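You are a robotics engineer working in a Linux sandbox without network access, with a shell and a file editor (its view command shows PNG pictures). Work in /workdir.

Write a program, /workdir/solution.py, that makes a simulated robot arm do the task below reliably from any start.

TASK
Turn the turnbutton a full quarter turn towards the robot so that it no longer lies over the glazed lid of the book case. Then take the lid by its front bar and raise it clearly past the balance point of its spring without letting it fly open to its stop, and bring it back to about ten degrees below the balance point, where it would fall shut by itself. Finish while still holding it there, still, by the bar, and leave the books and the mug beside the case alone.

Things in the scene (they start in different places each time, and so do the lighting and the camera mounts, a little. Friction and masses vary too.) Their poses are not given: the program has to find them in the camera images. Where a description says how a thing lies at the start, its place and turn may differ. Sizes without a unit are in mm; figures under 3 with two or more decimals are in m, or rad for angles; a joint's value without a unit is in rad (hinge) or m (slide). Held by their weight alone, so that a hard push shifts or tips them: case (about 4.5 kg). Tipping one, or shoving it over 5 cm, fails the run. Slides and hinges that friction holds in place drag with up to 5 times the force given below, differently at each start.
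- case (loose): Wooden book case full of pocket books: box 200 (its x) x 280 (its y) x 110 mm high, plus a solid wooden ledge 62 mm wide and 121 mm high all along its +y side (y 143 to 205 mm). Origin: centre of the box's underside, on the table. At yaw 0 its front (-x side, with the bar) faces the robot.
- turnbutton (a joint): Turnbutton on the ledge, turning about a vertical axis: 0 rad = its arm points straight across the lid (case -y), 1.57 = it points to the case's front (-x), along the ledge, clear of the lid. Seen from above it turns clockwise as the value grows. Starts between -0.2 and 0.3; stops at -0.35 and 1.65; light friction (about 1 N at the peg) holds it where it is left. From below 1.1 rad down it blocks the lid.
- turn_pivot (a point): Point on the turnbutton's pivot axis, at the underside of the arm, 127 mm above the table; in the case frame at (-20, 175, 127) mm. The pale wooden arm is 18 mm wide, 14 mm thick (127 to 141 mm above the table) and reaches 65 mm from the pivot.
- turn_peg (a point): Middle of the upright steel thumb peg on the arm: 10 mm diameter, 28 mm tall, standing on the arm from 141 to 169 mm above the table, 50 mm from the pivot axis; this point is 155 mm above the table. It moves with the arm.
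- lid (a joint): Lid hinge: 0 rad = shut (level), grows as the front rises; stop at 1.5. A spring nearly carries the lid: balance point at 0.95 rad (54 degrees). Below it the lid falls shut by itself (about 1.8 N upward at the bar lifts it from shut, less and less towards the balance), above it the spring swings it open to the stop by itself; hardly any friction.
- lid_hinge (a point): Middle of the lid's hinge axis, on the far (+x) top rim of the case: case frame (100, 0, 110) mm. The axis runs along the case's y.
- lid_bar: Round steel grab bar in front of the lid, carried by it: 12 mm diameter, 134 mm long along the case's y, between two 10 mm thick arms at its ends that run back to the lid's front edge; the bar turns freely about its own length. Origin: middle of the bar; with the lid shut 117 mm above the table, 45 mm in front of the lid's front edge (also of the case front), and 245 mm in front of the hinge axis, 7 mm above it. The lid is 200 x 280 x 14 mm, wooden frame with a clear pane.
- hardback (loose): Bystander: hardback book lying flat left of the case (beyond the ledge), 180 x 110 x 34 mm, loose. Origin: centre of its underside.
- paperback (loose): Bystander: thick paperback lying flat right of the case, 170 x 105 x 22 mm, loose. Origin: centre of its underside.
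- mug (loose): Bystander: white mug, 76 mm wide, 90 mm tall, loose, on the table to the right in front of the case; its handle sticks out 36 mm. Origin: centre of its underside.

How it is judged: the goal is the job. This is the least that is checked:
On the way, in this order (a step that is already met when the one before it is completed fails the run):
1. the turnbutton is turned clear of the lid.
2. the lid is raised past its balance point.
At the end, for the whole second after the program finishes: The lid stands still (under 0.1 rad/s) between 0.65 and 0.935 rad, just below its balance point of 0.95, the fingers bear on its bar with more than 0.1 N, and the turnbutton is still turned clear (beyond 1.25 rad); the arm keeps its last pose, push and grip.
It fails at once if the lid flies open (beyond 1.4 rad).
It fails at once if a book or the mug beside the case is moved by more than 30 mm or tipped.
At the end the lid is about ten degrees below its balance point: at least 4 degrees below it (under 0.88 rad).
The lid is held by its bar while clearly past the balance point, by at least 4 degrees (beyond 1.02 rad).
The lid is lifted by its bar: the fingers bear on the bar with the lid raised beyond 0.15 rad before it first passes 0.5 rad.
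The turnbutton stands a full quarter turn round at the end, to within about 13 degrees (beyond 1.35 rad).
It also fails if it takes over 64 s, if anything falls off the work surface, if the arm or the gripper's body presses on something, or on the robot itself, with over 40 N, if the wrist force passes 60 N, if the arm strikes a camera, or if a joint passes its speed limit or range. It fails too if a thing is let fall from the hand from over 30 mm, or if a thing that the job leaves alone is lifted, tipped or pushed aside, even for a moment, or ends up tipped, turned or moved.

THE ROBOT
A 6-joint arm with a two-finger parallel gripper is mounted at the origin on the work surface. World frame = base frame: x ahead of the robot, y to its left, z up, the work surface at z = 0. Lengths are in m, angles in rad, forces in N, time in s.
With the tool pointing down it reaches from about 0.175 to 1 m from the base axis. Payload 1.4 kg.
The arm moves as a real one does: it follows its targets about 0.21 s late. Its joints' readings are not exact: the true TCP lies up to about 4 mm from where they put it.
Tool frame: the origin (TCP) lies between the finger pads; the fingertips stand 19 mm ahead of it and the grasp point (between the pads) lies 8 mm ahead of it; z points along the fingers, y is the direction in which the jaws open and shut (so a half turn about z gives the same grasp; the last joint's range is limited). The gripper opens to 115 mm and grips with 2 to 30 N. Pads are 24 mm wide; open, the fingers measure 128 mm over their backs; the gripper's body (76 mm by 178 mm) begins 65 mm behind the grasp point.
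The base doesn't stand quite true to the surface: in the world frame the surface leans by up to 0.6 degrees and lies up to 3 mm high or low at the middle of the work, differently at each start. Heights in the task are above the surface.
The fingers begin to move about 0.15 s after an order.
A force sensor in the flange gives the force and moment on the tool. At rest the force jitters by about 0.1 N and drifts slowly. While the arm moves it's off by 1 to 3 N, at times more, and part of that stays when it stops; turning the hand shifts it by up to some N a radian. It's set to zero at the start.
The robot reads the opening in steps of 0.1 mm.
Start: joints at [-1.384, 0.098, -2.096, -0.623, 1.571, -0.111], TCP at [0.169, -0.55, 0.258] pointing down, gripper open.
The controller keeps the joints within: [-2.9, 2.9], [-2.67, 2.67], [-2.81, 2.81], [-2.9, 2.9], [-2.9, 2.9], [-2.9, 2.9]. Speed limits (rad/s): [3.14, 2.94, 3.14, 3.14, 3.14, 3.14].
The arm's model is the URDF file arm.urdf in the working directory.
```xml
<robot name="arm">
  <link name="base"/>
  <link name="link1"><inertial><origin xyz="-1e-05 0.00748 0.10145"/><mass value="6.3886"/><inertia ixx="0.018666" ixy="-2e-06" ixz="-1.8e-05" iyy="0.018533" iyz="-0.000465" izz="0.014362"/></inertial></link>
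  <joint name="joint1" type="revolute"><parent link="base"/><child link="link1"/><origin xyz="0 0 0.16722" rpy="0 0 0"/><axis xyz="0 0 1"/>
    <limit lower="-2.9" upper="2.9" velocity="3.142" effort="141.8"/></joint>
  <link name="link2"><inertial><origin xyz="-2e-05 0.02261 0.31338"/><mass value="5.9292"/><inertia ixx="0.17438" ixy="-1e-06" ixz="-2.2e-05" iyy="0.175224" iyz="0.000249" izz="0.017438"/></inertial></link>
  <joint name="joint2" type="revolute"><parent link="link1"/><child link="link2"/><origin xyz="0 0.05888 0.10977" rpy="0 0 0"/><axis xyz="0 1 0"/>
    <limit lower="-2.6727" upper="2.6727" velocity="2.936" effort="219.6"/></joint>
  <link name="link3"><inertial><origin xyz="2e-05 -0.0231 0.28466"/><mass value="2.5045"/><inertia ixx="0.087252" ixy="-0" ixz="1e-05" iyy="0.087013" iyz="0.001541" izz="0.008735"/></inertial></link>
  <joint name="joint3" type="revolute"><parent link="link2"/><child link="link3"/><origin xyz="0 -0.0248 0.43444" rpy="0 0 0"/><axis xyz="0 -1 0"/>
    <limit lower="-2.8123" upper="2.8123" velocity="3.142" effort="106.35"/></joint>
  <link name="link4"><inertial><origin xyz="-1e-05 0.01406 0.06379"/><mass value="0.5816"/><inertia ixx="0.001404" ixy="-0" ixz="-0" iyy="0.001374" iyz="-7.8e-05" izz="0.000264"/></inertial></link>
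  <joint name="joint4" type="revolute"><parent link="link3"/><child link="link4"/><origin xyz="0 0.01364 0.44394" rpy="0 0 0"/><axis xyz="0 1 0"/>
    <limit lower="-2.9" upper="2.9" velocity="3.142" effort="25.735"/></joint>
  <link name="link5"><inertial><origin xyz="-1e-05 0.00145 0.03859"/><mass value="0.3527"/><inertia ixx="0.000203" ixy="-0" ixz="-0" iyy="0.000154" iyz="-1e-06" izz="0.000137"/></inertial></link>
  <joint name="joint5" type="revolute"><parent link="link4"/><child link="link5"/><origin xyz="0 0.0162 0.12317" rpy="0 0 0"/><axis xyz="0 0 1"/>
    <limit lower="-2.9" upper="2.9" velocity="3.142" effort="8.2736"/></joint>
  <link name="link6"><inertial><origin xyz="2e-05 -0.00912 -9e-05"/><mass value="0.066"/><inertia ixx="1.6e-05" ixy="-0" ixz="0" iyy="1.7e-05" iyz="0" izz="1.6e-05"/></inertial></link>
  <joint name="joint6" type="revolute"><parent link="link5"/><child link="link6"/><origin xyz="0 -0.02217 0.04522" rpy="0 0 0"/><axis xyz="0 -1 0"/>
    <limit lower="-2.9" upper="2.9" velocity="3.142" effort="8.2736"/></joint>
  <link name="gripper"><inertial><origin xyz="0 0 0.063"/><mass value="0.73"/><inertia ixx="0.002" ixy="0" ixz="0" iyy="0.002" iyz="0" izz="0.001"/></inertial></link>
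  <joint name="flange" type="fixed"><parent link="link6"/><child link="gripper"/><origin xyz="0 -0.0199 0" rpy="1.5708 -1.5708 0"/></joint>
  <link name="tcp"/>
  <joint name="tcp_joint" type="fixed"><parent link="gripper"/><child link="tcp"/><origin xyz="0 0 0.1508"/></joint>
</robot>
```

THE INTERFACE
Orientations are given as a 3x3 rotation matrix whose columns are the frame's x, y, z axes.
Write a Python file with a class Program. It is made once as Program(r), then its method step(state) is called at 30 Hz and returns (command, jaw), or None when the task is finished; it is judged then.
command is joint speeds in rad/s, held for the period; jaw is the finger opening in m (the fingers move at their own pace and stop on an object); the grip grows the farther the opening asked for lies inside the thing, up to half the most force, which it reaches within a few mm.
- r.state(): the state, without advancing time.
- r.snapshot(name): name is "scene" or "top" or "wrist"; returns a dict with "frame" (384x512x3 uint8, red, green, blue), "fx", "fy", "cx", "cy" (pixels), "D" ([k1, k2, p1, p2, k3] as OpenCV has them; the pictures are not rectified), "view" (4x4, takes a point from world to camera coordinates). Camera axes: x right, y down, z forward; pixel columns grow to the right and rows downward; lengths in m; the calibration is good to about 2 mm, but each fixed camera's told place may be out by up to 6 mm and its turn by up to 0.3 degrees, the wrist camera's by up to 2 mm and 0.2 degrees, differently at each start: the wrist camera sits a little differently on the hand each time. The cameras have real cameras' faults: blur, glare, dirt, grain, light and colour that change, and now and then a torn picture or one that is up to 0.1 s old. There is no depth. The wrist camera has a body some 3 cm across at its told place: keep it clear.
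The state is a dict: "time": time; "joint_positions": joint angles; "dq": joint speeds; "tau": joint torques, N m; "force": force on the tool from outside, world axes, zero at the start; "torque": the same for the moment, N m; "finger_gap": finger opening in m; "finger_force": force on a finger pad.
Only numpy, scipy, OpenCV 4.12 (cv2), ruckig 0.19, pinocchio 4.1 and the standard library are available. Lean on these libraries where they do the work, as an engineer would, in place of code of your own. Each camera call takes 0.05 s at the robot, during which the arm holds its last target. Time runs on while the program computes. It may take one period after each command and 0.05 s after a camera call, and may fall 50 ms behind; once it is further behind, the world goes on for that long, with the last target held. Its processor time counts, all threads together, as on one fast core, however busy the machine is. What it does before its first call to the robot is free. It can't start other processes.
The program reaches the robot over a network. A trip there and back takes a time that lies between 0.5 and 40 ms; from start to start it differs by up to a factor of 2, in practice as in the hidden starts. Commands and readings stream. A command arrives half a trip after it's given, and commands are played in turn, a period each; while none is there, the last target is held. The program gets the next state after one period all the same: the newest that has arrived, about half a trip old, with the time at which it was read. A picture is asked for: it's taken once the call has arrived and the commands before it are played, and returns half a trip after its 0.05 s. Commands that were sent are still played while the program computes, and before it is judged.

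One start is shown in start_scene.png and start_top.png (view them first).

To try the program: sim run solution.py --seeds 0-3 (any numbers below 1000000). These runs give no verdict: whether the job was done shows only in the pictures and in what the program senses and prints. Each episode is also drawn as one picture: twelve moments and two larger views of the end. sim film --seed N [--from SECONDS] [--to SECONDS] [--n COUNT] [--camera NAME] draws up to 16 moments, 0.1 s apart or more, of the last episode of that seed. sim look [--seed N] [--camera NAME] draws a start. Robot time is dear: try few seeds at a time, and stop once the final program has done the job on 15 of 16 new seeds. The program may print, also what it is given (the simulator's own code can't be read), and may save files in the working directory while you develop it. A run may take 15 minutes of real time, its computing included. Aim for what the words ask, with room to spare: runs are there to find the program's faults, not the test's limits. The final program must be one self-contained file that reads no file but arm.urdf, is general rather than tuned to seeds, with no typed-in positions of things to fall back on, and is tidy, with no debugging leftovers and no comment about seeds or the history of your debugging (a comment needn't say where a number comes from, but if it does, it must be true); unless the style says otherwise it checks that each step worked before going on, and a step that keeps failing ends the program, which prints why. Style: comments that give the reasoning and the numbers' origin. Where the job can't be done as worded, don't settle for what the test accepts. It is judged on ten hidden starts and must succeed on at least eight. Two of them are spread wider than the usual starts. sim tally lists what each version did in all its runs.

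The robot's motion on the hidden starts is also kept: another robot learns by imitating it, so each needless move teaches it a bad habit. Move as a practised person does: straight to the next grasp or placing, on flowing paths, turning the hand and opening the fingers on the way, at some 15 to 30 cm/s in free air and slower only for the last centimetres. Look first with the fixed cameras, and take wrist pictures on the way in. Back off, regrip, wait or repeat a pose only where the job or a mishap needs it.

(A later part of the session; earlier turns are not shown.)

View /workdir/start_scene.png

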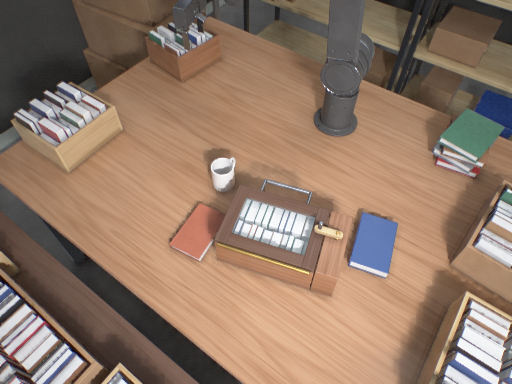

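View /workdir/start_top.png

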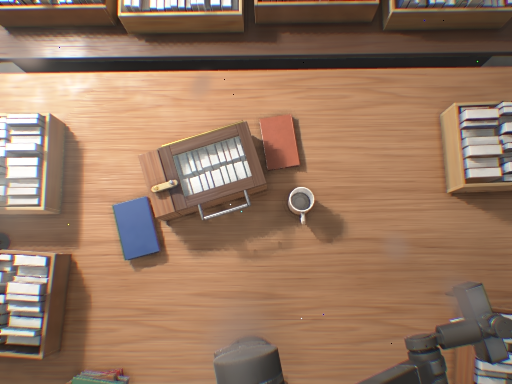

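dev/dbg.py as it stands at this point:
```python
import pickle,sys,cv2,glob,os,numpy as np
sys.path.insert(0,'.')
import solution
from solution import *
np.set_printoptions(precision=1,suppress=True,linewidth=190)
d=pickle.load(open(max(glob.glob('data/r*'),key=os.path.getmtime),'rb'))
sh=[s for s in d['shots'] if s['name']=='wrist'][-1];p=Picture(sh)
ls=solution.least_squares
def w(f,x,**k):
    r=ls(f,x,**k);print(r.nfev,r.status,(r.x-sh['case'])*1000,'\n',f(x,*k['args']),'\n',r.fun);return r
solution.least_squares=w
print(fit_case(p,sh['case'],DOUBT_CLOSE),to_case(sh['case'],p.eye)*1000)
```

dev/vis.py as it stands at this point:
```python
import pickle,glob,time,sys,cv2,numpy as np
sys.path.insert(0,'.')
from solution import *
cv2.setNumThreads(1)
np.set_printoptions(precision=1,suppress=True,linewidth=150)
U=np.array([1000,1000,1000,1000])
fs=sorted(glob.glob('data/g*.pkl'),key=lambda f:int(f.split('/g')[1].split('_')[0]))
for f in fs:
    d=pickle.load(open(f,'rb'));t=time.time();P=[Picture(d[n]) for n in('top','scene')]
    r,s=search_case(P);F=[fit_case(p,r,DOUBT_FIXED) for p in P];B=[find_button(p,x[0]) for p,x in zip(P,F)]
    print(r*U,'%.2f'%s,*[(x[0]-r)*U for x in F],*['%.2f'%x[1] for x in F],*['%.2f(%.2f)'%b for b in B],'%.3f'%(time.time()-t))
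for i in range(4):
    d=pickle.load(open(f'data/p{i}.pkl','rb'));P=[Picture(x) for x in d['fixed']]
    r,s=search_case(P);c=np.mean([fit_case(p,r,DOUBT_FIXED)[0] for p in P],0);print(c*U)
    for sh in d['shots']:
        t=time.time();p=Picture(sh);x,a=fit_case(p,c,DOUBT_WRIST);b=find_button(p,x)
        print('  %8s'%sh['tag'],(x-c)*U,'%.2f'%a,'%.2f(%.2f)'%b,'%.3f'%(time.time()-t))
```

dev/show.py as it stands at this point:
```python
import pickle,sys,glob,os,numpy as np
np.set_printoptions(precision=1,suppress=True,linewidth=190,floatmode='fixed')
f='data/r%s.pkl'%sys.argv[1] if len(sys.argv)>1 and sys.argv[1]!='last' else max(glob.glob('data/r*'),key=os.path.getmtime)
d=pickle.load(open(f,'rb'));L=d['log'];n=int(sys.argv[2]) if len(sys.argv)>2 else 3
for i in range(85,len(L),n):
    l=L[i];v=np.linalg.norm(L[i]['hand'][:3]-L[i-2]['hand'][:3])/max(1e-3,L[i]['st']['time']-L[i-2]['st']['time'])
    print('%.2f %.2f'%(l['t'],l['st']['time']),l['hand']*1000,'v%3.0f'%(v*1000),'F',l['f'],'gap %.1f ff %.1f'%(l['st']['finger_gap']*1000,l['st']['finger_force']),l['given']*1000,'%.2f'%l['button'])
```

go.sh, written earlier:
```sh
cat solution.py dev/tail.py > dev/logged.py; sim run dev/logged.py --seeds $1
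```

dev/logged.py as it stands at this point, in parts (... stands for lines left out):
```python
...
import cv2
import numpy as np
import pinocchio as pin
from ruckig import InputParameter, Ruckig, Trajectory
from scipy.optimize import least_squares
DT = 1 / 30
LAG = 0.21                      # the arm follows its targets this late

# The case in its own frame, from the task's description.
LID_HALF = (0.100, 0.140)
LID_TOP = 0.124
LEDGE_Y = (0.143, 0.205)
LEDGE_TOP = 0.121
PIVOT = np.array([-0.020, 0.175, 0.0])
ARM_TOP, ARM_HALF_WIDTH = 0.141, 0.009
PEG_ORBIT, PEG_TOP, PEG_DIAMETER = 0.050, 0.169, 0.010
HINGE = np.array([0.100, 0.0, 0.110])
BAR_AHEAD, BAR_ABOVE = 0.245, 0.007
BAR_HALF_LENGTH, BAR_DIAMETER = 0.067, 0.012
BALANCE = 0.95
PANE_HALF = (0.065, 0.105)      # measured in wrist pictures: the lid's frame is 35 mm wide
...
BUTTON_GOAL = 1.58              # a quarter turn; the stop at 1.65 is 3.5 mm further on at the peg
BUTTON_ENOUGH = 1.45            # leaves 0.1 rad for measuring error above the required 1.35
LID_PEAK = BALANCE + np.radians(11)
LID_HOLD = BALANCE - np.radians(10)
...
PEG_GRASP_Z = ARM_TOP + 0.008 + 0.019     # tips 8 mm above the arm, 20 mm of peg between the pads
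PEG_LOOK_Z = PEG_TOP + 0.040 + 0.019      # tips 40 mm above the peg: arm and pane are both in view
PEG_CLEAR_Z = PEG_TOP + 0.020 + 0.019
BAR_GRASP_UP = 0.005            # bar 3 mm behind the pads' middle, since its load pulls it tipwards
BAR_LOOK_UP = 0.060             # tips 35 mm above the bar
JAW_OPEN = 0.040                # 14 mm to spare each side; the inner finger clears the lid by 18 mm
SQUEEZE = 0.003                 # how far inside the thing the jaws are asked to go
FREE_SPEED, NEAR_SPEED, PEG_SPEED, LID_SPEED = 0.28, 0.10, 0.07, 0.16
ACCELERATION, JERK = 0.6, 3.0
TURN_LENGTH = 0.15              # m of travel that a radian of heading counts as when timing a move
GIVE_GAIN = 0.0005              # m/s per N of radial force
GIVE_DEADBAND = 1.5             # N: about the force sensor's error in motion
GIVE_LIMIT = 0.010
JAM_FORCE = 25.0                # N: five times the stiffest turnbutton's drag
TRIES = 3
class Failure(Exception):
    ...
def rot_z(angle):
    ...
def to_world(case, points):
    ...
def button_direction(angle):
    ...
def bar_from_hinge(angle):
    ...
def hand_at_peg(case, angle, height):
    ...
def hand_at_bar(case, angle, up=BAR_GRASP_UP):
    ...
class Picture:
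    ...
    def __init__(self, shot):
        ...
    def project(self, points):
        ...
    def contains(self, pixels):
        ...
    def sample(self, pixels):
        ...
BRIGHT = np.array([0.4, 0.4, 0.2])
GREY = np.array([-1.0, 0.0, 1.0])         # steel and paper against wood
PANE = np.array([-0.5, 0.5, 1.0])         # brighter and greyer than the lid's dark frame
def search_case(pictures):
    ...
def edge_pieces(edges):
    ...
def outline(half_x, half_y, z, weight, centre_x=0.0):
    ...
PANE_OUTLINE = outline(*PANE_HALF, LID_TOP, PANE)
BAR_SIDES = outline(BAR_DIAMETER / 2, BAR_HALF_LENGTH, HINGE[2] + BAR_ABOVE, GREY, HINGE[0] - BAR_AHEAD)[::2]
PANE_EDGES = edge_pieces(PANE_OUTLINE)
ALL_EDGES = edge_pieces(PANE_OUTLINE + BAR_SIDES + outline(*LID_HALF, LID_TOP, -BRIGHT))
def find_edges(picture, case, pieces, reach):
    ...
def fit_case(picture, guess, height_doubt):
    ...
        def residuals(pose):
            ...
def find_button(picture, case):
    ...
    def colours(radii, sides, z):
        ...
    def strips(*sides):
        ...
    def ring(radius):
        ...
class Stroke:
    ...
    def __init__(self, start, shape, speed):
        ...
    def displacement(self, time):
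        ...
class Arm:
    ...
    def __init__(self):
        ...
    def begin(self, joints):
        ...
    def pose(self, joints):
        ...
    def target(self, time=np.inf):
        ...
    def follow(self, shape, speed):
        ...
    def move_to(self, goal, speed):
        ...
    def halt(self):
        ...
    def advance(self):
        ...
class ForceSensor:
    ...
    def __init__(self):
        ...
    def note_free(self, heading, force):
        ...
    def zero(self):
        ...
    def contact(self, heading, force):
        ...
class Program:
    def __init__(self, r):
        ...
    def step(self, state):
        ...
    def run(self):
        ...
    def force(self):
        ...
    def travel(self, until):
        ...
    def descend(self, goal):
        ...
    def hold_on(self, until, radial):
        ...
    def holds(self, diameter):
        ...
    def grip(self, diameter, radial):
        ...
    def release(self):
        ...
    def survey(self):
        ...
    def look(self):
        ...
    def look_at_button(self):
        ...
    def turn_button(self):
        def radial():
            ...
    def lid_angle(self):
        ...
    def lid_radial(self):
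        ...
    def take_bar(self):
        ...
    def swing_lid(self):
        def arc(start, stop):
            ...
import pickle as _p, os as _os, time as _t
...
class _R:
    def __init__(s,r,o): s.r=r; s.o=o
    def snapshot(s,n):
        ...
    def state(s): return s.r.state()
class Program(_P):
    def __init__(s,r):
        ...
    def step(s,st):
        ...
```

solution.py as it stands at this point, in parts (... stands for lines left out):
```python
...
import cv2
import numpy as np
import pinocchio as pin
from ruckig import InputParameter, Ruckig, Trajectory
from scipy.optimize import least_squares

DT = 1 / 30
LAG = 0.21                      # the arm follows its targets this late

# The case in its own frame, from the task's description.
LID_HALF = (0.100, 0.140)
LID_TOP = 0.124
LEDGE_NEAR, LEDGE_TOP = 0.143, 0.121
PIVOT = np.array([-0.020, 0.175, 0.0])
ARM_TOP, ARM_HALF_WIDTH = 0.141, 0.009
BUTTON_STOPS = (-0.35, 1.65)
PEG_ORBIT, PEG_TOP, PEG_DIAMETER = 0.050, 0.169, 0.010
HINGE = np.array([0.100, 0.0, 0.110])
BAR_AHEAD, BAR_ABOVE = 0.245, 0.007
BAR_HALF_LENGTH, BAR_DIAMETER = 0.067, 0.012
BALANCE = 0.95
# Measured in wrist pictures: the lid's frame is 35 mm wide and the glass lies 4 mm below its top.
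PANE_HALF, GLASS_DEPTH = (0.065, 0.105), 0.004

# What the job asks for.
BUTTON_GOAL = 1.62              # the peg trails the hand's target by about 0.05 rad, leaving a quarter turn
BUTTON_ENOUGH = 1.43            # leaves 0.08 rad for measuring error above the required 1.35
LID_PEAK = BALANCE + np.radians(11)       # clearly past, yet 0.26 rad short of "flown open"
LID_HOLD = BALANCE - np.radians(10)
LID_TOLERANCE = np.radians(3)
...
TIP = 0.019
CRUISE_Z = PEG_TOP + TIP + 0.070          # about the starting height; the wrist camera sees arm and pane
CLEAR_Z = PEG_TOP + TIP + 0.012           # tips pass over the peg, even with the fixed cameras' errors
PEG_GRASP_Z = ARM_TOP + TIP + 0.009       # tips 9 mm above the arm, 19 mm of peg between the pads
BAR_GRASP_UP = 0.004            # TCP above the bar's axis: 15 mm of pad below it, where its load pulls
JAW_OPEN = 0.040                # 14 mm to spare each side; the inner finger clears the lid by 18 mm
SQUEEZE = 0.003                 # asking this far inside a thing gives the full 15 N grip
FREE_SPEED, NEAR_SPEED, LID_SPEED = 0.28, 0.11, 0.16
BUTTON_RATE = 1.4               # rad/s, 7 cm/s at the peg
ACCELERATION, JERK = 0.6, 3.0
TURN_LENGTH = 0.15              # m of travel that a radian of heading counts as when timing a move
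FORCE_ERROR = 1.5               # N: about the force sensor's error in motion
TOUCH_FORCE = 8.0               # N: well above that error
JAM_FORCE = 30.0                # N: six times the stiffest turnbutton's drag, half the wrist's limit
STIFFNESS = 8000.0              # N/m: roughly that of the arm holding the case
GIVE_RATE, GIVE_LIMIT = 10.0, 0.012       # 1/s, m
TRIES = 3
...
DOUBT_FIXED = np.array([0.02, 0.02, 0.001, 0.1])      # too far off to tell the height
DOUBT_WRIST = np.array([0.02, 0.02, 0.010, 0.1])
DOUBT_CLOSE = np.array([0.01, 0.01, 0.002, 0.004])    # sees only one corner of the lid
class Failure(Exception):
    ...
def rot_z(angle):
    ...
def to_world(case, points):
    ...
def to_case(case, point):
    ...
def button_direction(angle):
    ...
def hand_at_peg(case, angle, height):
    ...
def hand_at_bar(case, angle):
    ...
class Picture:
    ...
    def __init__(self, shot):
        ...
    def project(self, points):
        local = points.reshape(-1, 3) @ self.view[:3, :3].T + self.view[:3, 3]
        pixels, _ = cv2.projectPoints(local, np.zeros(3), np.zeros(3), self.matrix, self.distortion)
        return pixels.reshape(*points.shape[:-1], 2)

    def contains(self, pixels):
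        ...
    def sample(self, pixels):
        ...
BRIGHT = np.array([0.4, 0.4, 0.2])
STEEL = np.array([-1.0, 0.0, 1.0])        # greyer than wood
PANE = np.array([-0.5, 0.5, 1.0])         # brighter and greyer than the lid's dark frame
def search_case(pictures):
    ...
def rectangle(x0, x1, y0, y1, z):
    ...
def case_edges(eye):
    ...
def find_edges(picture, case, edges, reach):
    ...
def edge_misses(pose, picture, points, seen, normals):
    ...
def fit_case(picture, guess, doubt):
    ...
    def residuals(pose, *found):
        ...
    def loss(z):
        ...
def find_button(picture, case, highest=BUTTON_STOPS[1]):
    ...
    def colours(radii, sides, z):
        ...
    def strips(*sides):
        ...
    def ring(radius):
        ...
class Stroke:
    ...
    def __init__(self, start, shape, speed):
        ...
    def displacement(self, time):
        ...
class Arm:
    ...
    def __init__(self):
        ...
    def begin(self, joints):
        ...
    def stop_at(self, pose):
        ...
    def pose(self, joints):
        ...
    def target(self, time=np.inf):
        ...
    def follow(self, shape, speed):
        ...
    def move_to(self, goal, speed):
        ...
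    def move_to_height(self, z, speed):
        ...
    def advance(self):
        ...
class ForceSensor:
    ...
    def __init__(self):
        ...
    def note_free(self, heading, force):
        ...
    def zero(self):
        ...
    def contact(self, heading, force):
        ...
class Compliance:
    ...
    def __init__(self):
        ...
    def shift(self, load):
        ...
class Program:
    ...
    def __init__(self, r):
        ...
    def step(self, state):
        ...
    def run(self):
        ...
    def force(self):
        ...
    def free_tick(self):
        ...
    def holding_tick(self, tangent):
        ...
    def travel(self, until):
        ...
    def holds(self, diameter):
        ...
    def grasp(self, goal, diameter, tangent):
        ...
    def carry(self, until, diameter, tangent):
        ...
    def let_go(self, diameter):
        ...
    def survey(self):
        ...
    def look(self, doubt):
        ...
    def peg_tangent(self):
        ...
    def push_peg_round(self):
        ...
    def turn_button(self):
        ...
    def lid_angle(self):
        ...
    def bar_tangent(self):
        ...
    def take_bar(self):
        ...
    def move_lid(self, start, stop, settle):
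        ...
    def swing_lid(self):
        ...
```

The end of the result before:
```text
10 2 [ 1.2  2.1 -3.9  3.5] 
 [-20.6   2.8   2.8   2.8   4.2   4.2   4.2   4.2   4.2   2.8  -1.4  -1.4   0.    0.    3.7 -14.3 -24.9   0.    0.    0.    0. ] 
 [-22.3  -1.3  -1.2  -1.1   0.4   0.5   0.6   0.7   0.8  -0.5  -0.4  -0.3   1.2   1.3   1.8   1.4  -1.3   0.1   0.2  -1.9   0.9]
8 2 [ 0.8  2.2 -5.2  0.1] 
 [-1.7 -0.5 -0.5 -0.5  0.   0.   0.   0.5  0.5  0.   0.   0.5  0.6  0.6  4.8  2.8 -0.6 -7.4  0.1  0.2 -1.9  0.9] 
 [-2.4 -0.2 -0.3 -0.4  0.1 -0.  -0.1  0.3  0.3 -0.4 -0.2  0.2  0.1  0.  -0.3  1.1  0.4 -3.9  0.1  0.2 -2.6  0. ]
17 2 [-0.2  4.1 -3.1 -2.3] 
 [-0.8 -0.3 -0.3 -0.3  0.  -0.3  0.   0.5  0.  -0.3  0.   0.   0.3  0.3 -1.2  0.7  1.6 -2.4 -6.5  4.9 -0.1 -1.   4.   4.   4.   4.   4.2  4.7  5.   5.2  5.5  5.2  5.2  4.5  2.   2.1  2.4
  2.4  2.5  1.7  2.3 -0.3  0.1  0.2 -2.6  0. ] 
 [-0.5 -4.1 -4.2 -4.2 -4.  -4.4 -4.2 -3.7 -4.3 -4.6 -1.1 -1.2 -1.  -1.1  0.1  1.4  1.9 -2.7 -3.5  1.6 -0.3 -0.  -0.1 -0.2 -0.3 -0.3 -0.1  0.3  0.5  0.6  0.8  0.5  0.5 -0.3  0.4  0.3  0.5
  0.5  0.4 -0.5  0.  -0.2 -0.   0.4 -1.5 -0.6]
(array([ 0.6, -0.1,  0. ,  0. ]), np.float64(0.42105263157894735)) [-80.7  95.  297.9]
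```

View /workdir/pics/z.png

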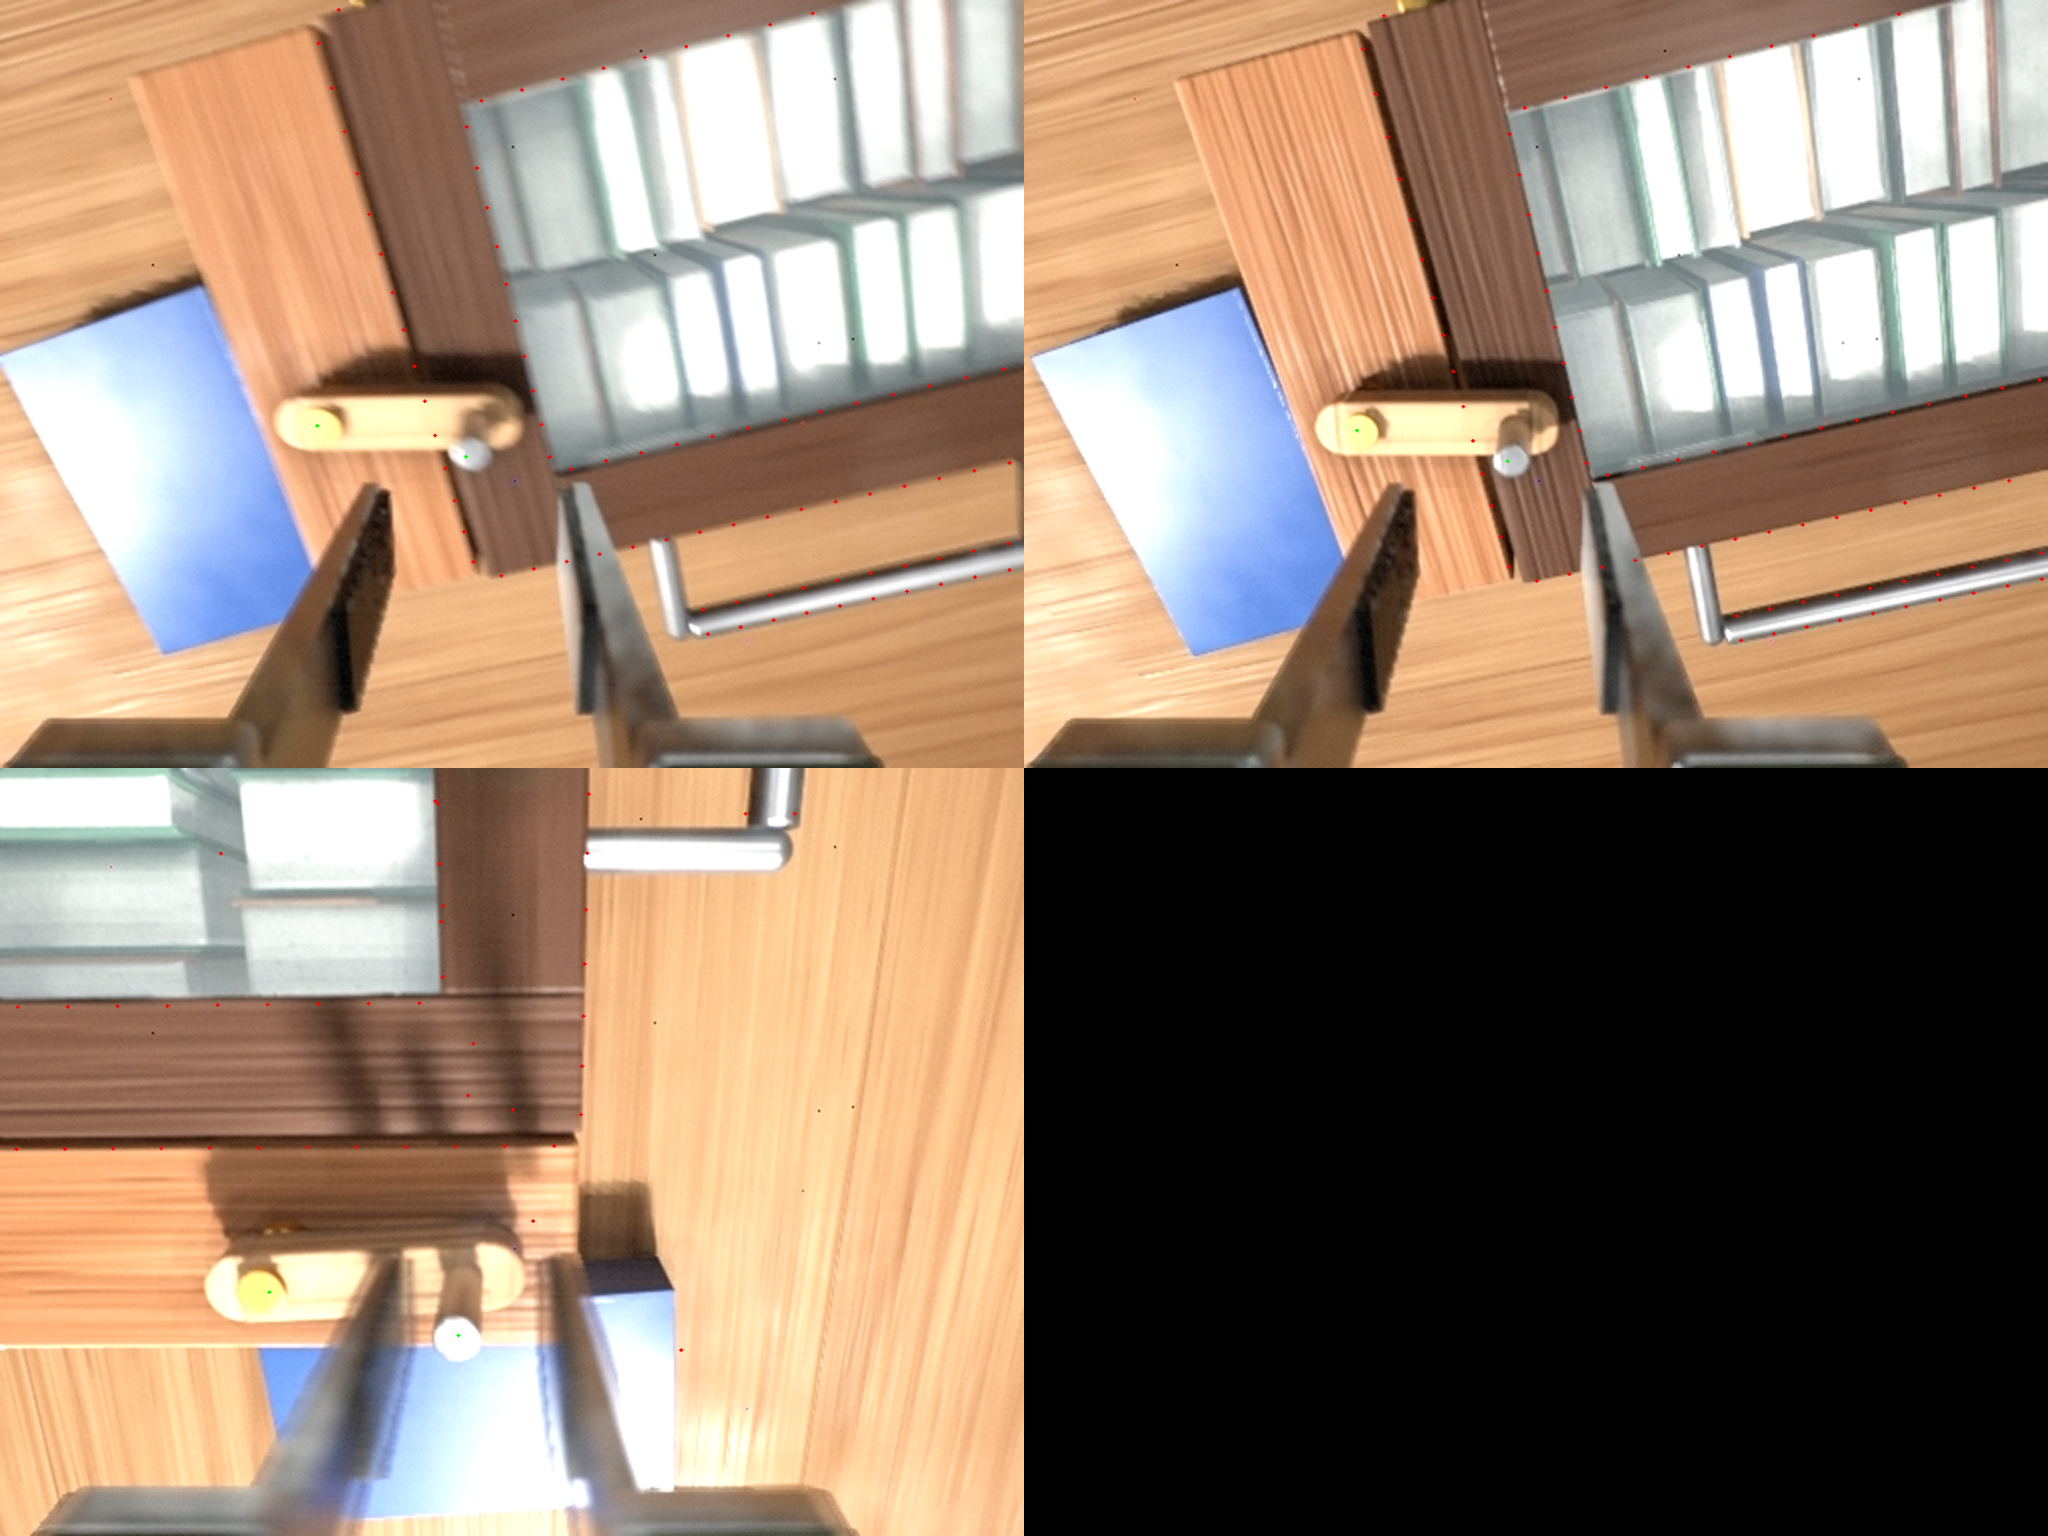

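```bash
cd /workdir; python3 - <<'E'
s=open('solution.py').read()
s=s.replace("""        pixels, _ = cv2.projectPoints""","""        # The lens model folds far-off points back into the picture, so those are held just outside it.
        local[:, 2] = np.maximum(local[:, 2], np.linalg.norm(local[:, :2], axis=1) / 1.2)
        pixels, _ = cv2.projectPoints""")
s=s.replace("LEDGE_NEAR, LEDGE_TOP = 0.143, 0.121\n","LEDGE_TOP = 0.121\n")
s=s.replace("""# Measured in wrist pictures: the lid's frame is 35 mm wide and the glass lies 4 mm below its top.
PANE_HALF, GLASS_DEPTH = (0.065, 0.105), 0.004
""","""# Measured in wrist pictures: the lid's frame is 35 mm wide, the glass lies 4 mm below its top,
# and the ledge's lit top begins 1 mm beyond its side.
PANE_HALF, GLASS_DEPTH, LEDGE_NEAR = (0.065, 0.105), 0.004, 0.144
""")
open('solution.py','w').write(s)
E
python3 dev/dbg.py; python3 dev/vis.py | grep -E "still|end"
cat > dev/sum.py <<'E'
import pickle,sys,glob,os,cv2,numpy as np
sys.path.insert(0,'.')
from solution import *
np.set_printoptions(precision=1,suppress=True,linewidth=190,floatmode='fixed')
fs=sorted(glob.glob('data/r*'),key=os.path.getmtime)[-int(sys.argv[1]):]
ims=[]
for f in fs:
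    d=pickle.load(open(f,'rb'));L=d['log'];W=[s for s in d['shots'] if s['name']=='wrist'];c=L[-1]['case']
    g=np.array([l['st']['finger_gap'] for l in L]);F=np.array([np.linalg.norm(l['f']) for l in L]);t=np.array([l['t'] for l in L])
    peg=(g<.0107);bar=(g>.0107)&(g<.013)&(t>t[peg][-1]+1) if peg.any() else peg
    A=[np.arctan2(v[2],-v[0])-.0286 for v in (to_case(c,l['hand'][:3])-HINGE-[0,0,BAR_GRASP_UP] for l,b in zip(L,bar) if b)] or [0]
    o=[]
    for i,sh in enumerate(W):
        p=Picture(sh);x,a=fit_case(p,sh['case'],DOUBT_WRIST if sh['t']<5.5 else DOUBT_CLOSE);b,sc=find_button(p,x)
        o.append('%s a%.2f b%.2f(%.2f)'%((x-sh['case'])*1000,a,b,sc))
    print(f[6:-4],'yaw %.2f T%.1f Fpeg %.0f Fbar %.0f peak %.2f end %.2f cpu %.0f'%(c[3],L[-1]['st']['time'],F[peg].max(),F[bar].max(),max(A),A[-1],1000*max(l['cpu'] for l in L[1:-1])),*o)
    # before/after plan views, with the lid as the hand believes it drawn on the scene picture
    row=[]
    for sh in (d['shots'][0],d['shots'][-2],d['shots'][-1]):
        p=Picture(sh);u=p.project(to_world(c,np.array([[0,.03,.15]])))[0]
        if sh is d['shots'][-2]: u=u0
        u0=u
        im=cv2.resize(cv2.getRectSubPix(sh['frame'],(200,150),tuple(u.round().astype(float)))[...,::-1],None,fx=1.7,fy=1.7,interpolation=cv2.INTER_CUBIC);row.append(im)
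    ims.append(np.hstack(row))
if len(ims)%2: ims.append(ims[0]*0)
cv2.imwrite('pics/s.png',np.vstack([np.hstack(ims[i:i+2]) for i in range(0,len(ims),2)]))
E
bash dev/go.sh 9; python3 dev/show.py;  bash dev/go.sh 1-3; python3 dev/sum.py 4
```

View /workdir/pics/s.png

```text
6 2 [ 0.1  1.7  0.  -2.4] 
 [ 2.8  2.8  2.8  4.2  2.8  4.2  4.2  4.2  2.8 -1.4 -1.4  0.   0.   0.   0.   0.   0. ] 
 [-0.4 -0.4 -0.5  0.8 -0.6  0.7  0.7  0.6 -0.9 -0.6 -0.7  0.7  0.6  0.   0.2  0.  -0.6]
3 2 [ 0.2  1.7  0.  -1.1] 
 [ 0.   0.   0.   0.5  0.   0.   0.5  0.   0.   0.   0.   0.   0.   0.   0.2  0.  -0.6] 
 [-0.3 -0.2 -0.2  0.4 -0.1 -0.1  0.5 -0.   0.  -0.1 -0.   0.   0.1  0.   0.2  0.  -0.3]
5 2 [ 0.1  1.8  1.  -2.7] 
 [-0.3  0.   0.   0.   0.   0.3  0.5  0.3 -0.3  0.   0.   0.   0.3 -2.8 -0.6  0.2  0.5  0.5  0.5  0.5  1.   1.2  1.5  1.7  1.5  1.2  0.7  0.3  0.   0.3  0.3  0.3 -0.6  0.   0.   0.2  0.
 -0.3] 
 [-0.4 -0.1 -0.2 -0.2 -0.3 -0.   0.2 -0.1 -0.7  0.2  0.2  0.1  0.4 -2.  -1.5 -0.2 -0.  -0.1 -0.1 -0.1  0.3  0.5  0.7  0.9  0.6  0.4 -0.2  0.2 -0.1  0.1  0.  -0.  -0.9 -0.4  0.   0.2  0.5
 -0.7]
(array([ 0.6, -0.1,  0. ,  0. ]), np.float64(1.0)) [-80.7  95.  297.9]
     still [ 1.  -3.1  4.6  3.7] 1.00 0.25(1.08) 0.018
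     still [ 1.  -3.1  4.7  3.7] 1.00 0.25(1.09) 0.017
       end [ 0.4 -1.   3.7  1.2] 1.00 0.23(1.06) 0.016
     still [-2.5 -6.6  0.5  2.1] 0.92 -0.04(1.02) 0.018
     still [-2.5 -6.5  0.5  3. ] 0.92 -0.05(1.02) 0.018
       end [-5.3 -7.1 -1.1  1.8] 1.00 -0.05(1.16) 0.017
     still [ 1.8 -2.3 -1.4 -4.3] 1.00 0.14(1.31) 0.015
     still [ 1.8 -2.3 -1.4 -4.3] 1.00 0.14(1.30) 0.015
       end [ 2.4  0.9 -3.1 -3.6] 1.00 0.14(1.05) 0.015
     still [ 1.6 -1.2 -0.2 -1.7] 0.95 0.01(1.24) 0.015
     still [ 1.6 -1.2 -0.2 -1.9] 0.95 0.01(1.24) 0.015
       end [-1.5 -2.6  0.7 -5.8] 1.00 -0.01(1.35) 0.015
seed 9: ran (14.5 s, 0.05 s of it while the program computed)
  peaks (forces smoothed over 0.04 s; joint_speed as a share of its limit): {'wrist_N': 9.75, 'joint_speed': 0.46}
  printed:
    Holding the lid at 0.78 rad; turnbutton at 1.64 rad.
    log -353_5226
seed 9 drawn, picture: /workdir/pics/film_18_9.png
1 run
2.87 2.99 [488.6   7.9 259.5 490.4] v275 F [-3.4  5.3 -0.8] gap 40.0 ff 0.0 [0.0 0.0 0.0] -0.07
2.97 3.09 [501.6  30.6 259.6 561.6] v257 F [-4.9  4.4 -0.4] gap 40.0 ff 0.0 [0.0 0.0 0.0] -0.07
3.07 3.19 [512.7  50.3 259.4 623.0] v220 F [-4.1  4.9 -0.7] gap 40.0 ff 0.0 [0.0 0.0 0.0] -0.07
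3.17 3.29 [521.4  65.8 259.2 670.9] v169 F [-5.1  5.1 -0.1] gap 40.0 ff 0.0 [0.0 0.0 0.0] -0.07
3.27 3.39 [527.9  76.1 258.4 703.1] v113 F [-4.2  4.8  0.3] gap 40.0 ff 0.0 [0.0 0.0 0.0] -0.07
3.37 3.49 [531.7  81.7 255.2 720.8] v 71 F [-5.3  5.0  0.1] gap 40.0 ff 0.0 [0.0 0.0 0.0] -0.07
3.47 3.59 [533.7  84.1 248.5 728.8] v 76 F [-4.6  5.2 -0.3] gap 40.0 ff 0.0 [0.0 0.0 0.0] -0.07
3.57 3.74 [534.1  85.2 233.2 732.9] v106 F [-0.4 -0.5 -0.3] gap 40.0 ff 0.0 [0.0 0.0 0.0] -0.04
3.67 3.84 [533.7  85.5 223.7 733.9] v 90 F [0.1 0.1 0.2] gap 40.0 ff 0.0 [0.0 0.0 0.0] -0.04
3.77 3.94 [534.5  85.7 215.9 734.1] v 79 F [0.7 0.2 0.3] gap 40.0 ff 0.0 [0.0 0.0 0.0] -0.04
3.87 4.04 [534.4  85.7 206.4 733.1] v 98 F [-0.0  0.9 -0.4] gap 40.0 ff 0.0 [0.0 0.0 0.0] -0.04
3.97 4.14 [533.4  84.8 196.1 728.7] v104 F [ 0.5  0.4 -0.1] gap 40.0 ff 0.0 [0.0 0.0 0.0] -0.04
4.07 4.24 [532.3  83.0 186.7 721.5] v 94 F [0.5 0.0 0.7] gap 40.0 ff 0.0 [0.0 0.0 0.0] -0.04
4.17 4.34 [531.4  81.0 179.1 714.4] v 75 F [0.2 0.9 0.1] gap 40.0 ff 0.0 [0.0 0.0 0.0] -0.04
4.27 4.44 [530.8  79.7 174.3 709.5] v 45 F [ 0.5  0.8 -0.6] gap 40.0 ff 0.0 [0.0 0.0 0.0] -0.04
4.37 4.54 [530.9  79.1 172.6 707.1] v 14 F [0.1 0.3 0.1] gap 32.5 ff 0.0 [0.0 0.0 0.0] -0.04
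4.47 4.64 [531.1  78.9 172.4 706.1] v  3 F [ 0.3 -0.4  0.5] gap 17.6 ff 0.0 [0.0 0.0 0.0] -0.04
4.57 4.74 [530.6  79.7 171.9 705.9] v 17 F [-4.4  4.4  6.4] gap 9.4 ff 15.0 [-0.3  0.3  0.3] -0.04
4.67 4.84 [530.6  79.7 171.9 705.6] v  0 F [-5.7  4.9  5.9] gap 9.4 ff 15.0 [-0.5  0.6  0.6] -0.04
4.77 4.94 [530.6  79.7 171.9 703.3] v  0 F [-4.9  4.4  6.6] gap 9.4 ff 15.0 [-0.7  0.8  0.9] -0.04
4.87 5.04 [530.3  79.6 172.1 691.3] v  4 F [-2.5  3.4  4.1] gap 9.4 ff 15.0 [-0.8  0.9  1.0] -0.04
4.97 5.14 [529.1  78.8 172.2 657.5] v 18 F [-0.4  1.6  2.1] gap 9.4 ff 15.0 [-0.7  0.8  1.0] -0.04
5.07 5.24 [526.4  76.8 172.3 591.9] v 35 F [1.5 0.7 1.1] gap 9.4 ff 15.0 [-0.7  0.8  0.9] -0.04
5.17 5.34 [522.4  74.2 172.4 495.2] v 51 F [ 2.3 -0.6  0.6] gap 9.4 ff 15.0 [-0.6  0.8  0.9] -0.04
5.27 5.44 [517.0  71.5 172.4 376.2] v 62 F [ 2.2 -0.7  0.2] gap 9.4 ff 15.0 [-0.6  0.7  0.9] -0.04
5.37 5.54 [510.7  69.3 172.5 245.3] v 67 F [ 2.8 -1.6  1.5] gap 9.4 ff 15.0 [-0.6  0.7  0.9] -0.04
5.47 5.64 [504.0  67.9 172.5 109.1] v 69 F [ 2.0 -2.6  0.5] gap 9.4 ff 15.0 [-0.6  0.6  0.9] -0.04
5.57 5.74 [497.1  67.4 172.5 -29.5] v 69 F [ 2.3 -4.0  1.5] gap 9.4 ff 15.0 [-0.6  0.4  1.0] -0.04
5.67 5.84 [ 490.2   67.8  172.5 -169.7] v 69 F [ 1.6 -0.1  0.0] gap 9.4 ff 15.0 [-0.6  0.5  0.9] -0.04
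5.77 5.94 [ 483.5   69.2  172.5 -309.8] v 69 F [ 0.9 -1.3  1.1] gap 9.4 ff 15.0 [-0.6  0.5  0.9] -0.04
5.87 6.04 [ 477.1   71.5  172.5 -449.8] v 68 F [ 1.3 -2.6  1.6] gap 9.4 ff 15.0 [-0.6  0.5  1.0] -0.04
5.97 6.14 [ 471.1   74.6  172.5 -587.0] v 67 F [ 0.1 -3.6  2.2] gap 9.4 ff 15.0 [-0.7  0.4  1.1] -0.04
6.07 6.24 [ 465.9   78.3  172.5 -712.2] v 62 F [-1.6 -3.9  3.1] gap 9.4 ff 15.0 [-0.8  0.3  1.2] -0.04
6.17 6.34 [ 462.0   81.7  172.5 -813.2] v 50 F [-1.0 -2.2  1.3] gap 9.4 ff 15.0 [-0.8  0.3  1.2] -0.04
6.27 6.44 [ 459.4   84.4  172.5 -882.7] v 34 F [ 0.1 -2.0  0.2] gap 9.4 ff 15.0 [-0.8  0.3  1.1] -0.04
6.37 6.54 [ 458.1   85.9  172.5 -922.3] v 17 F [ 0.9 -0.7  0.7] gap 9.4 ff 15.0 [-0.8  0.3  1.1] -0.04
6.47 6.64 [ 457.6   86.6  172.5 -941.6] v  8 F [-1.1 -2.1  2.7] gap 9.4 ff 15.0 [-0.8  0.3  1.2] -0.04
6.57 6.74 [ 457.3   87.1  172.5 -949.9] v  5 F [-2.2 -3.6  3.4] gap 9.4 ff 15.0 [-0.8  0.3  1.2] -0.04
6.67 6.84 [ 457.0   87.9  172.4 -953.2] v 11 F [ 0.3 -0.4 -0.2] gap 12.9 ff 0.0 [-0.8  0.3  1.2] -0.04
6.77 6.94 [ 456.8   88.3  172.3 -953.9] v  4 F [ 0.5 -1.1 -0.1] gap 26.6 ff 0.0 [-0.8  0.3  1.2] -0.04
6.87 7.04 [ 456.8   88.4  172.5 -954.2] v  3 F [ 0.1 -0.7 -0.2] gap 38.0 ff 0.0 [-0.8  0.3  1.2] -0.04
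6.97 7.19 [ 455.8   88.3  174.4 -954.5] v 17 F [ 1.1 -0.9 -1.0] gap 39.9 ff 0.0 [-0.8  0.3  1.2] 1.64
7.07 7.29 [ 456.0   88.2  178.4 -954.5] v 43 F [ 0.7 -0.4 -1.0] gap 40.0 ff 0.0 [-0.8  0.3  1.2] 1.64
7.17 7.39 [ 456.6   87.8  184.9 -953.1] v 70 F [-0.4 -0.0 -0.1] gap 40.0 ff 0.0 [-0.8  0.3  1.2] 1.64
7.27 7.49 [ 458.1   84.4  192.9 -951.0] v 91 F [-0.6 -0.1 -0.5] gap 40.0 ff 0.0 [-0.8  0.3  1.2] 1.64
7.37 7.59 [ 460.7   76.5  199.0 -948.6] v108 F [-0.7  0.6 -0.2] gap 40.0 ff 0.0 [-0.8  0.3  1.2] 1.64
7.47 7.69 [ 464.1   63.2  201.4 -945.5] v146 F [-0.2  0.2 -0.2] gap 40.0 ff 0.0 [-0.8  0.3  1.2] 1.64
7.57 7.79 [ 468.8   45.0  202.4 -940.9] v197 F [ 0.4  0.5 -0.7] gap 40.0 ff 0.0 [-0.8  0.3  1.2] 1.64
7.67 7.89 [ 474.8   22.4  202.6 -935.3] v240 F [ 0.0  1.3 -2.0] gap 40.0 ff 0.0 [-0.8  0.3  1.2] 1.64
7.77 7.99 [ 481.4   -2.7  202.3 -929.4] v262 F [-0.2 -0.1  0.9] gap 40.0 ff 0.0 [-0.8  0.3  1.2] 1.64
7.87 8.09 [ 487.9  -28.0  201.8 -923.6] v260 F [-0.5 -0.7  0.9] gap 40.0 ff 0.0 [-0.8  0.3  1.2] 1.64
7.97 8.19 [ 493.9  -51.2  201.0 -918.4] v234 F [ 0.4 -2.2  0.5] gap 40.0 ff 0.0 [-0.8  0.3  1.2] 1.64
8.07 8.29 [ 499.0  -70.3  198.8 -913.9] v191 F [-0.1 -1.8  2.2] gap 40.0 ff 0.0 [-0.8  0.3  1.2] 1.64
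8.17 8.39 [ 502.7  -84.2  193.3 -910.3] v147 F [-0.4 -1.1  0.7] gap 40.0 ff 0.0 [-0.8  0.3  1.2] 1.64
8.27 8.49 [ 504.4  -92.3  183.7 -907.3] v125 F [-0.7 -1.4  1.7] gap 40.0 ff 0.0 [-0.8  0.3  1.2] 1.64
8.37 8.59 [ 505.5  -96.1  172.8 -904.9] v115 F [-1.1 -0.3  2.0] gap 40.0 ff 0.0 [-0.8  0.3  1.2] 1.64
8.47 8.69 [ 505.6  -97.5  161.7 -903.4] v112 F [-0.1 -0.4  1.3] gap 40.0 ff 0.0 [-0.8  0.3  1.2] 1.64
8.57 8.79 [ 505.7  -98.1  150.8 -902.6] v109 F [-0.6 -0.6  1.9] gap 40.0 ff 0.0 [-0.8  0.3  1.2] 1.64
8.67 8.89 [ 505.7  -98.3  140.0 -902.3] v107 F [ 1.4 -0.5  1.6] gap 40.0 ff 0.0 [-0.8  0.3  1.2] 1.64
8.77 8.99 [ 505.4  -98.3  130.5 -902.3] v 92 F [ 0.6 -0.8  0.7] gap 40.0 ff 0.0 [-0.8  0.3  1.2] 1.64
8.87 9.09 [ 505.2  -98.4  124.2 -902.6] v 55 F [-0.9 -1.3  0.8] gap 40.0 ff 0.0 [-0.8  0.3  1.2] 1.64
8.97 9.19 [ 505.4  -98.6  122.0 -902.8] v 17 F [-0.1 -0.8  1.7] gap 36.5 ff 0.0 [-0.8  0.3  1.2] 1.64
9.07 9.29 [ 505.8  -98.8  121.9 -902.9] v  5 F [0.2 0.2 0.7] gap 22.8 ff 0.0 [0.0 0.0 0.0] 1.64
9.17 9.39 [ 506.6  -98.4  122.2 -902.9] v 12 F [4.3 3.2 0.0] gap 11.6 ff 15.0 [ 0.1  0.1 -0.0] 1.64
9.27 9.49 [ 506.6  -98.5  122.0 -902.9] v  3 F [3.7 4.6 1.2] gap 11.6 ff 15.0 [ 0.3  0.3 -0.0] 1.64
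9.37 9.59 [ 506.6  -98.5  121.9 -902.9] v  0 F [4.0 4.1 2.1] gap 11.6 ff 15.0 [ 0.5  0.5 -0.0] 1.64
9.47 9.69 [ 506.5  -98.4  122.4 -903.0] v  8 F [ 9.2  2.4 -2.6] gap 11.6 ff 15.0 [ 0.9  0.6 -0.0] 1.64
9.57 9.79 [ 506.6  -98.3  126.2 -903.3] v 45 F [ 8.4  1.6 -2.7] gap 11.6 ff 15.0 [ 1.3  0.6 -0.0] 1.64
9.67 9.89 [ 507.1  -97.9  134.7 -903.7] v 93 F [ 7.0  0.7 -3.0] gap 11.6 ff 15.0 [ 1.5  0.6 -0.0] 1.64
9.77 9.99 [ 508.3  -97.1  147.1 -904.1] v129 F [ 3.5  0.3 -3.5] gap 11.6 ff 15.0 [ 1.5  0.6 -0.0] 1.64
9.87 10.09 [ 510.2  -95.6  161.4 -904.4] v147 F [-0.3 -0.4 -2.7] gap 11.6 ff 15.0 [ 1.4  0.6 -0.0] 1.64
9.97 10.19 [ 512.9  -93.4  176.3 -904.6] v154 F [-0.7 -0.6 -2.4] gap 11.6 ff 15.0 [ 1.3  0.6 -0.0] 1.64
10.07 10.29 [ 516.5  -90.7  191.3 -904.7] v157 F [-1.2 -1.0 -1.7] gap 11.6 ff 15.0 [ 1.3  0.5 -0.0] 1.64
10.17 10.39 [ 520.8  -87.3  206.0 -904.9] v157 F [-2.4 -1.0 -1.3] gap 11.6 ff 15.0 [ 1.3  0.5 -0.0] 1.64
10.27 10.49 [ 525.9  -83.4  220.4 -905.0] v157 F [-5.6 -1.0 -0.1] gap 11.6 ff 15.0 [1.1 0.5 0.1] 1.64
10.37 10.59 [ 531.7  -78.9  234.4 -905.1] v158 F [-6.8 -1.8  1.3] gap 11.6 ff 15.0 [0.8 0.5 0.2] 1.64
10.47 10.69 [ 538.3  -73.7  248.1 -905.1] v161 F [-7.1 -1.9  0.9] gap 11.6 ff 15.0 [0.6 0.4 0.3] 1.64
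10.57 10.79 [ 545.6  -68.0  261.4 -905.0] v162 F [-6.2 -1.2  1.2] gap 11.6 ff 15.0 [0.4 0.4 0.4] 1.64
10.67 10.89 [ 553.7  -61.7  274.1 -904.9] v163 F [-3.6 -1.1  1.8] gap 11.6 ff 15.0 [0.4 0.4 0.5] 1.64
10.77 10.99 [ 562.5  -54.8  286.4 -904.7] v168 F [ 4.3  0.2 -4.5] gap 11.6 ff 15.0 [0.6 0.4 0.3] 1.64
10.87 11.09 [ 571.9  -47.4  297.7 -904.5] v162 F [ 5.5  0.1 -4.9] gap 11.6 ff 15.0 [ 1.1  0.5 -0.1] 1.64
10.97 11.19 [ 581.7  -39.9  307.8 -904.5] v159 F [-0.1 -0.6  0.3] gap 11.6 ff 15.0 [0.9 0.5 0.0] 1.64
11.07 11.29 [ 592.1  -31.8  317.3 -904.4] v162 F [-1.5  0.3  0.6] gap 11.6 ff 15.0 [0.9 0.5 0.1] 1.64
11.17 11.39 [ 602.5  -23.7  325.5 -904.0] v153 F [ 0.3 -0.5 -0.1] gap 11.6 ff 15.0 [0.9 0.5 0.1] 1.64
11.27 11.49 [ 611.6  -16.6  331.9 -903.7] v127 F [-0.1 -0.0  0.7] gap 11.6 ff 15.0 [0.9 0.5 0.1] 1.64
11.37 11.59 [ 618.3  -11.4  336.0 -903.4] v 86 F [-0.0 -0.8  0.4] gap 11.6 ff 15.0 [0.9 0.5 0.1] 1.64
11.47 11.69 [ 621.7   -8.7  338.0 -903.5] v 41 F [ 2.1 -2.2 -0.3] gap 11.6 ff 15.0 [0.9 0.4 0.1] 1.64
11.57 11.79 [ 622.8   -7.8  338.6 -904.0] v 12 F [ 3.6 -3.5 -1.3] gap 11.6 ff 15.0 [1.1 0.2 0.0] 1.64
11.67 11.89 [ 622.8   -7.7  338.6 -904.1] v  1 F [ 4.1 -4.3 -0.4] gap 11.6 ff 15.0 [ 1.3  0.0 -0.0] 1.64
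11.77 11.99 [ 621.4   -8.9  337.8 -902.9] v 26 F [ 1.5 -1.9  4.6] gap 11.6 ff 15.0 [ 1.2 -0.1  0.2] 1.64
11.87 12.09 [ 616.1  -13.0  334.7 -902.1] v 85 F [ 0.0 -1.4  5.1] gap 11.6 ff 15.0 [ 1.1 -0.1  0.4] 1.64
11.97 12.19 [ 607.4  -19.8  329.0 -902.5] v130 F [ 1.4 -3.7  3.6] gap 11.6 ff 15.0 [ 1.2 -0.2  0.5] 1.64
12.07 12.29 [ 597.2  -27.7  321.5 -903.3] v151 F [ 1.5 -3.3  3.5] gap 11.6 ff 15.0 [ 1.2 -0.4  0.6] 1.64
12.17 12.39 [ 587.1  -35.6  312.8 -903.7] v155 F [ 1.3 -2.4  2.8] gap 11.6 ff 15.0 [ 1.2 -0.5  0.6] 1.64
12.27 12.49 [ 578.0  -42.6  304.1 -904.2] v142 F [ 2.2 -4.0  0.7] gap 11.6 ff 15.0 [ 1.3 -0.6  0.6] 1.64
12.37 12.59 [ 571.4  -47.8  296.9 -904.4] v103 F [ 2.7 -3.4 -0.2] gap 11.6 ff 15.0 [ 1.4 -0.7  0.6] 1.64
12.47 12.69 [ 567.9  -50.6  292.8 -904.0] v 52 F [ 0.7 -2.4  1.1] gap 11.6 ff 15.0 [ 1.4 -0.7  0.6] 1.64
12.57 12.79 [ 566.6  -51.6  291.3 -903.2] v 18 F [-1.8 -0.8  0.7] gap 11.6 ff 15.0 [ 1.3 -0.7  0.6] 1.64
12.67 12.89 [ 566.2  -51.9  290.9 -902.4] v  5 F [-1.2 -0.0  0.8] gap 11.6 ff 15.0 [ 1.3 -0.7  0.6] 1.64
12.77 12.99 [ 566.0  -52.1  290.6 -902.2] v  3 F [-0.4 -0.1 -0.2] gap 11.6 ff 15.0 [ 1.3 -0.7  0.6] 1.64
12.83 13.09 [ 565.9  -52.2  290.5 -902.2] v  3 F [ 0.2  0.8 -1.0] gap 11.6 ff 15.0 [ 1.3 -0.6  0.6] 1.64
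seed 1: ran (14.64 s, 0.06 s of it while the program computed)
  peaks (forces smoothed over 0.04 s; joint_speed as a share of its limit): {'wrist_N': 9.99, 'joint_speed': 0.47}
  printed:
    Holding the lid at 0.78 rad; turnbutton at 1.66 rad.
    log -298_5109
seed 2: ran (14.28 s)
  peaks (forces smoothed over 0.04 s; joint_speed as a share of its limit): {'wrist_N': 12.15, 'joint_speed': 0.47}
  printed:
    Holding the lid at 0.77 rad; turnbutton at 1.60 rad.
    log -640_5162
seed 3: ran (14.52 s)
  peaks (forces smoothed over 0.04 s; joint_speed as a share of its limit): {'wrist_N': 11.74, 'joint_speed': 0.47}
  printed:
    Holding the lid at 0.78 rad; turnbutton at 1.63 rad.
    log -420_4911
seed 1 drawn, picture: /workdir/pics/film_21_1.png
seed 2 drawn, picture: /workdir/pics/film_21_2.png
seed 3 drawn, picture: /workdir/pics/film_21_3.png
3 run
-353_5226 yaw 0.67 T13.1 Fpeg 10 Fbar 10 peak 1.14 end 0.78 cpu 26 [-2.5 -6.5  1.8 -0.1] a0.95 b-0.04(0.88) [-2.7 -0.5 -2.7  2.3] a1.00 b1.64(0.58)
-640_5162 yaw 0.07 T12.9 Fpeg 7 Fbar 13 peak 1.13 end 0.77 cpu 23 [-7.5 -7.6  1.1 -1.1] a1.00 b0.29(1.18) [ 0.3  2.3 -1.8  1.0] a1.00 b1.60(0.91)
-298_5109 yaw 0.21 T13.2 Fpeg 7 Fbar 11 peak 1.14 end 0.78 cpu 28 [-1.2 -9.2  2.0 -0.5] a0.97 b-0.14(1.06) [ 1.0  0.2 -4.4  2.4] a1.00 b1.66(0.74)
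-420_4911 yaw 0.28 T13.1 Fpeg 11 Fbar 13 peak 1.13 end 0.78 cpu 27 [-2.8 -1.0  0.6 -4.0] a1.00 b-0.04(0.92) [-1.3  0.1 -1.9  2.3] a1.00 b1.63(1.07)
```

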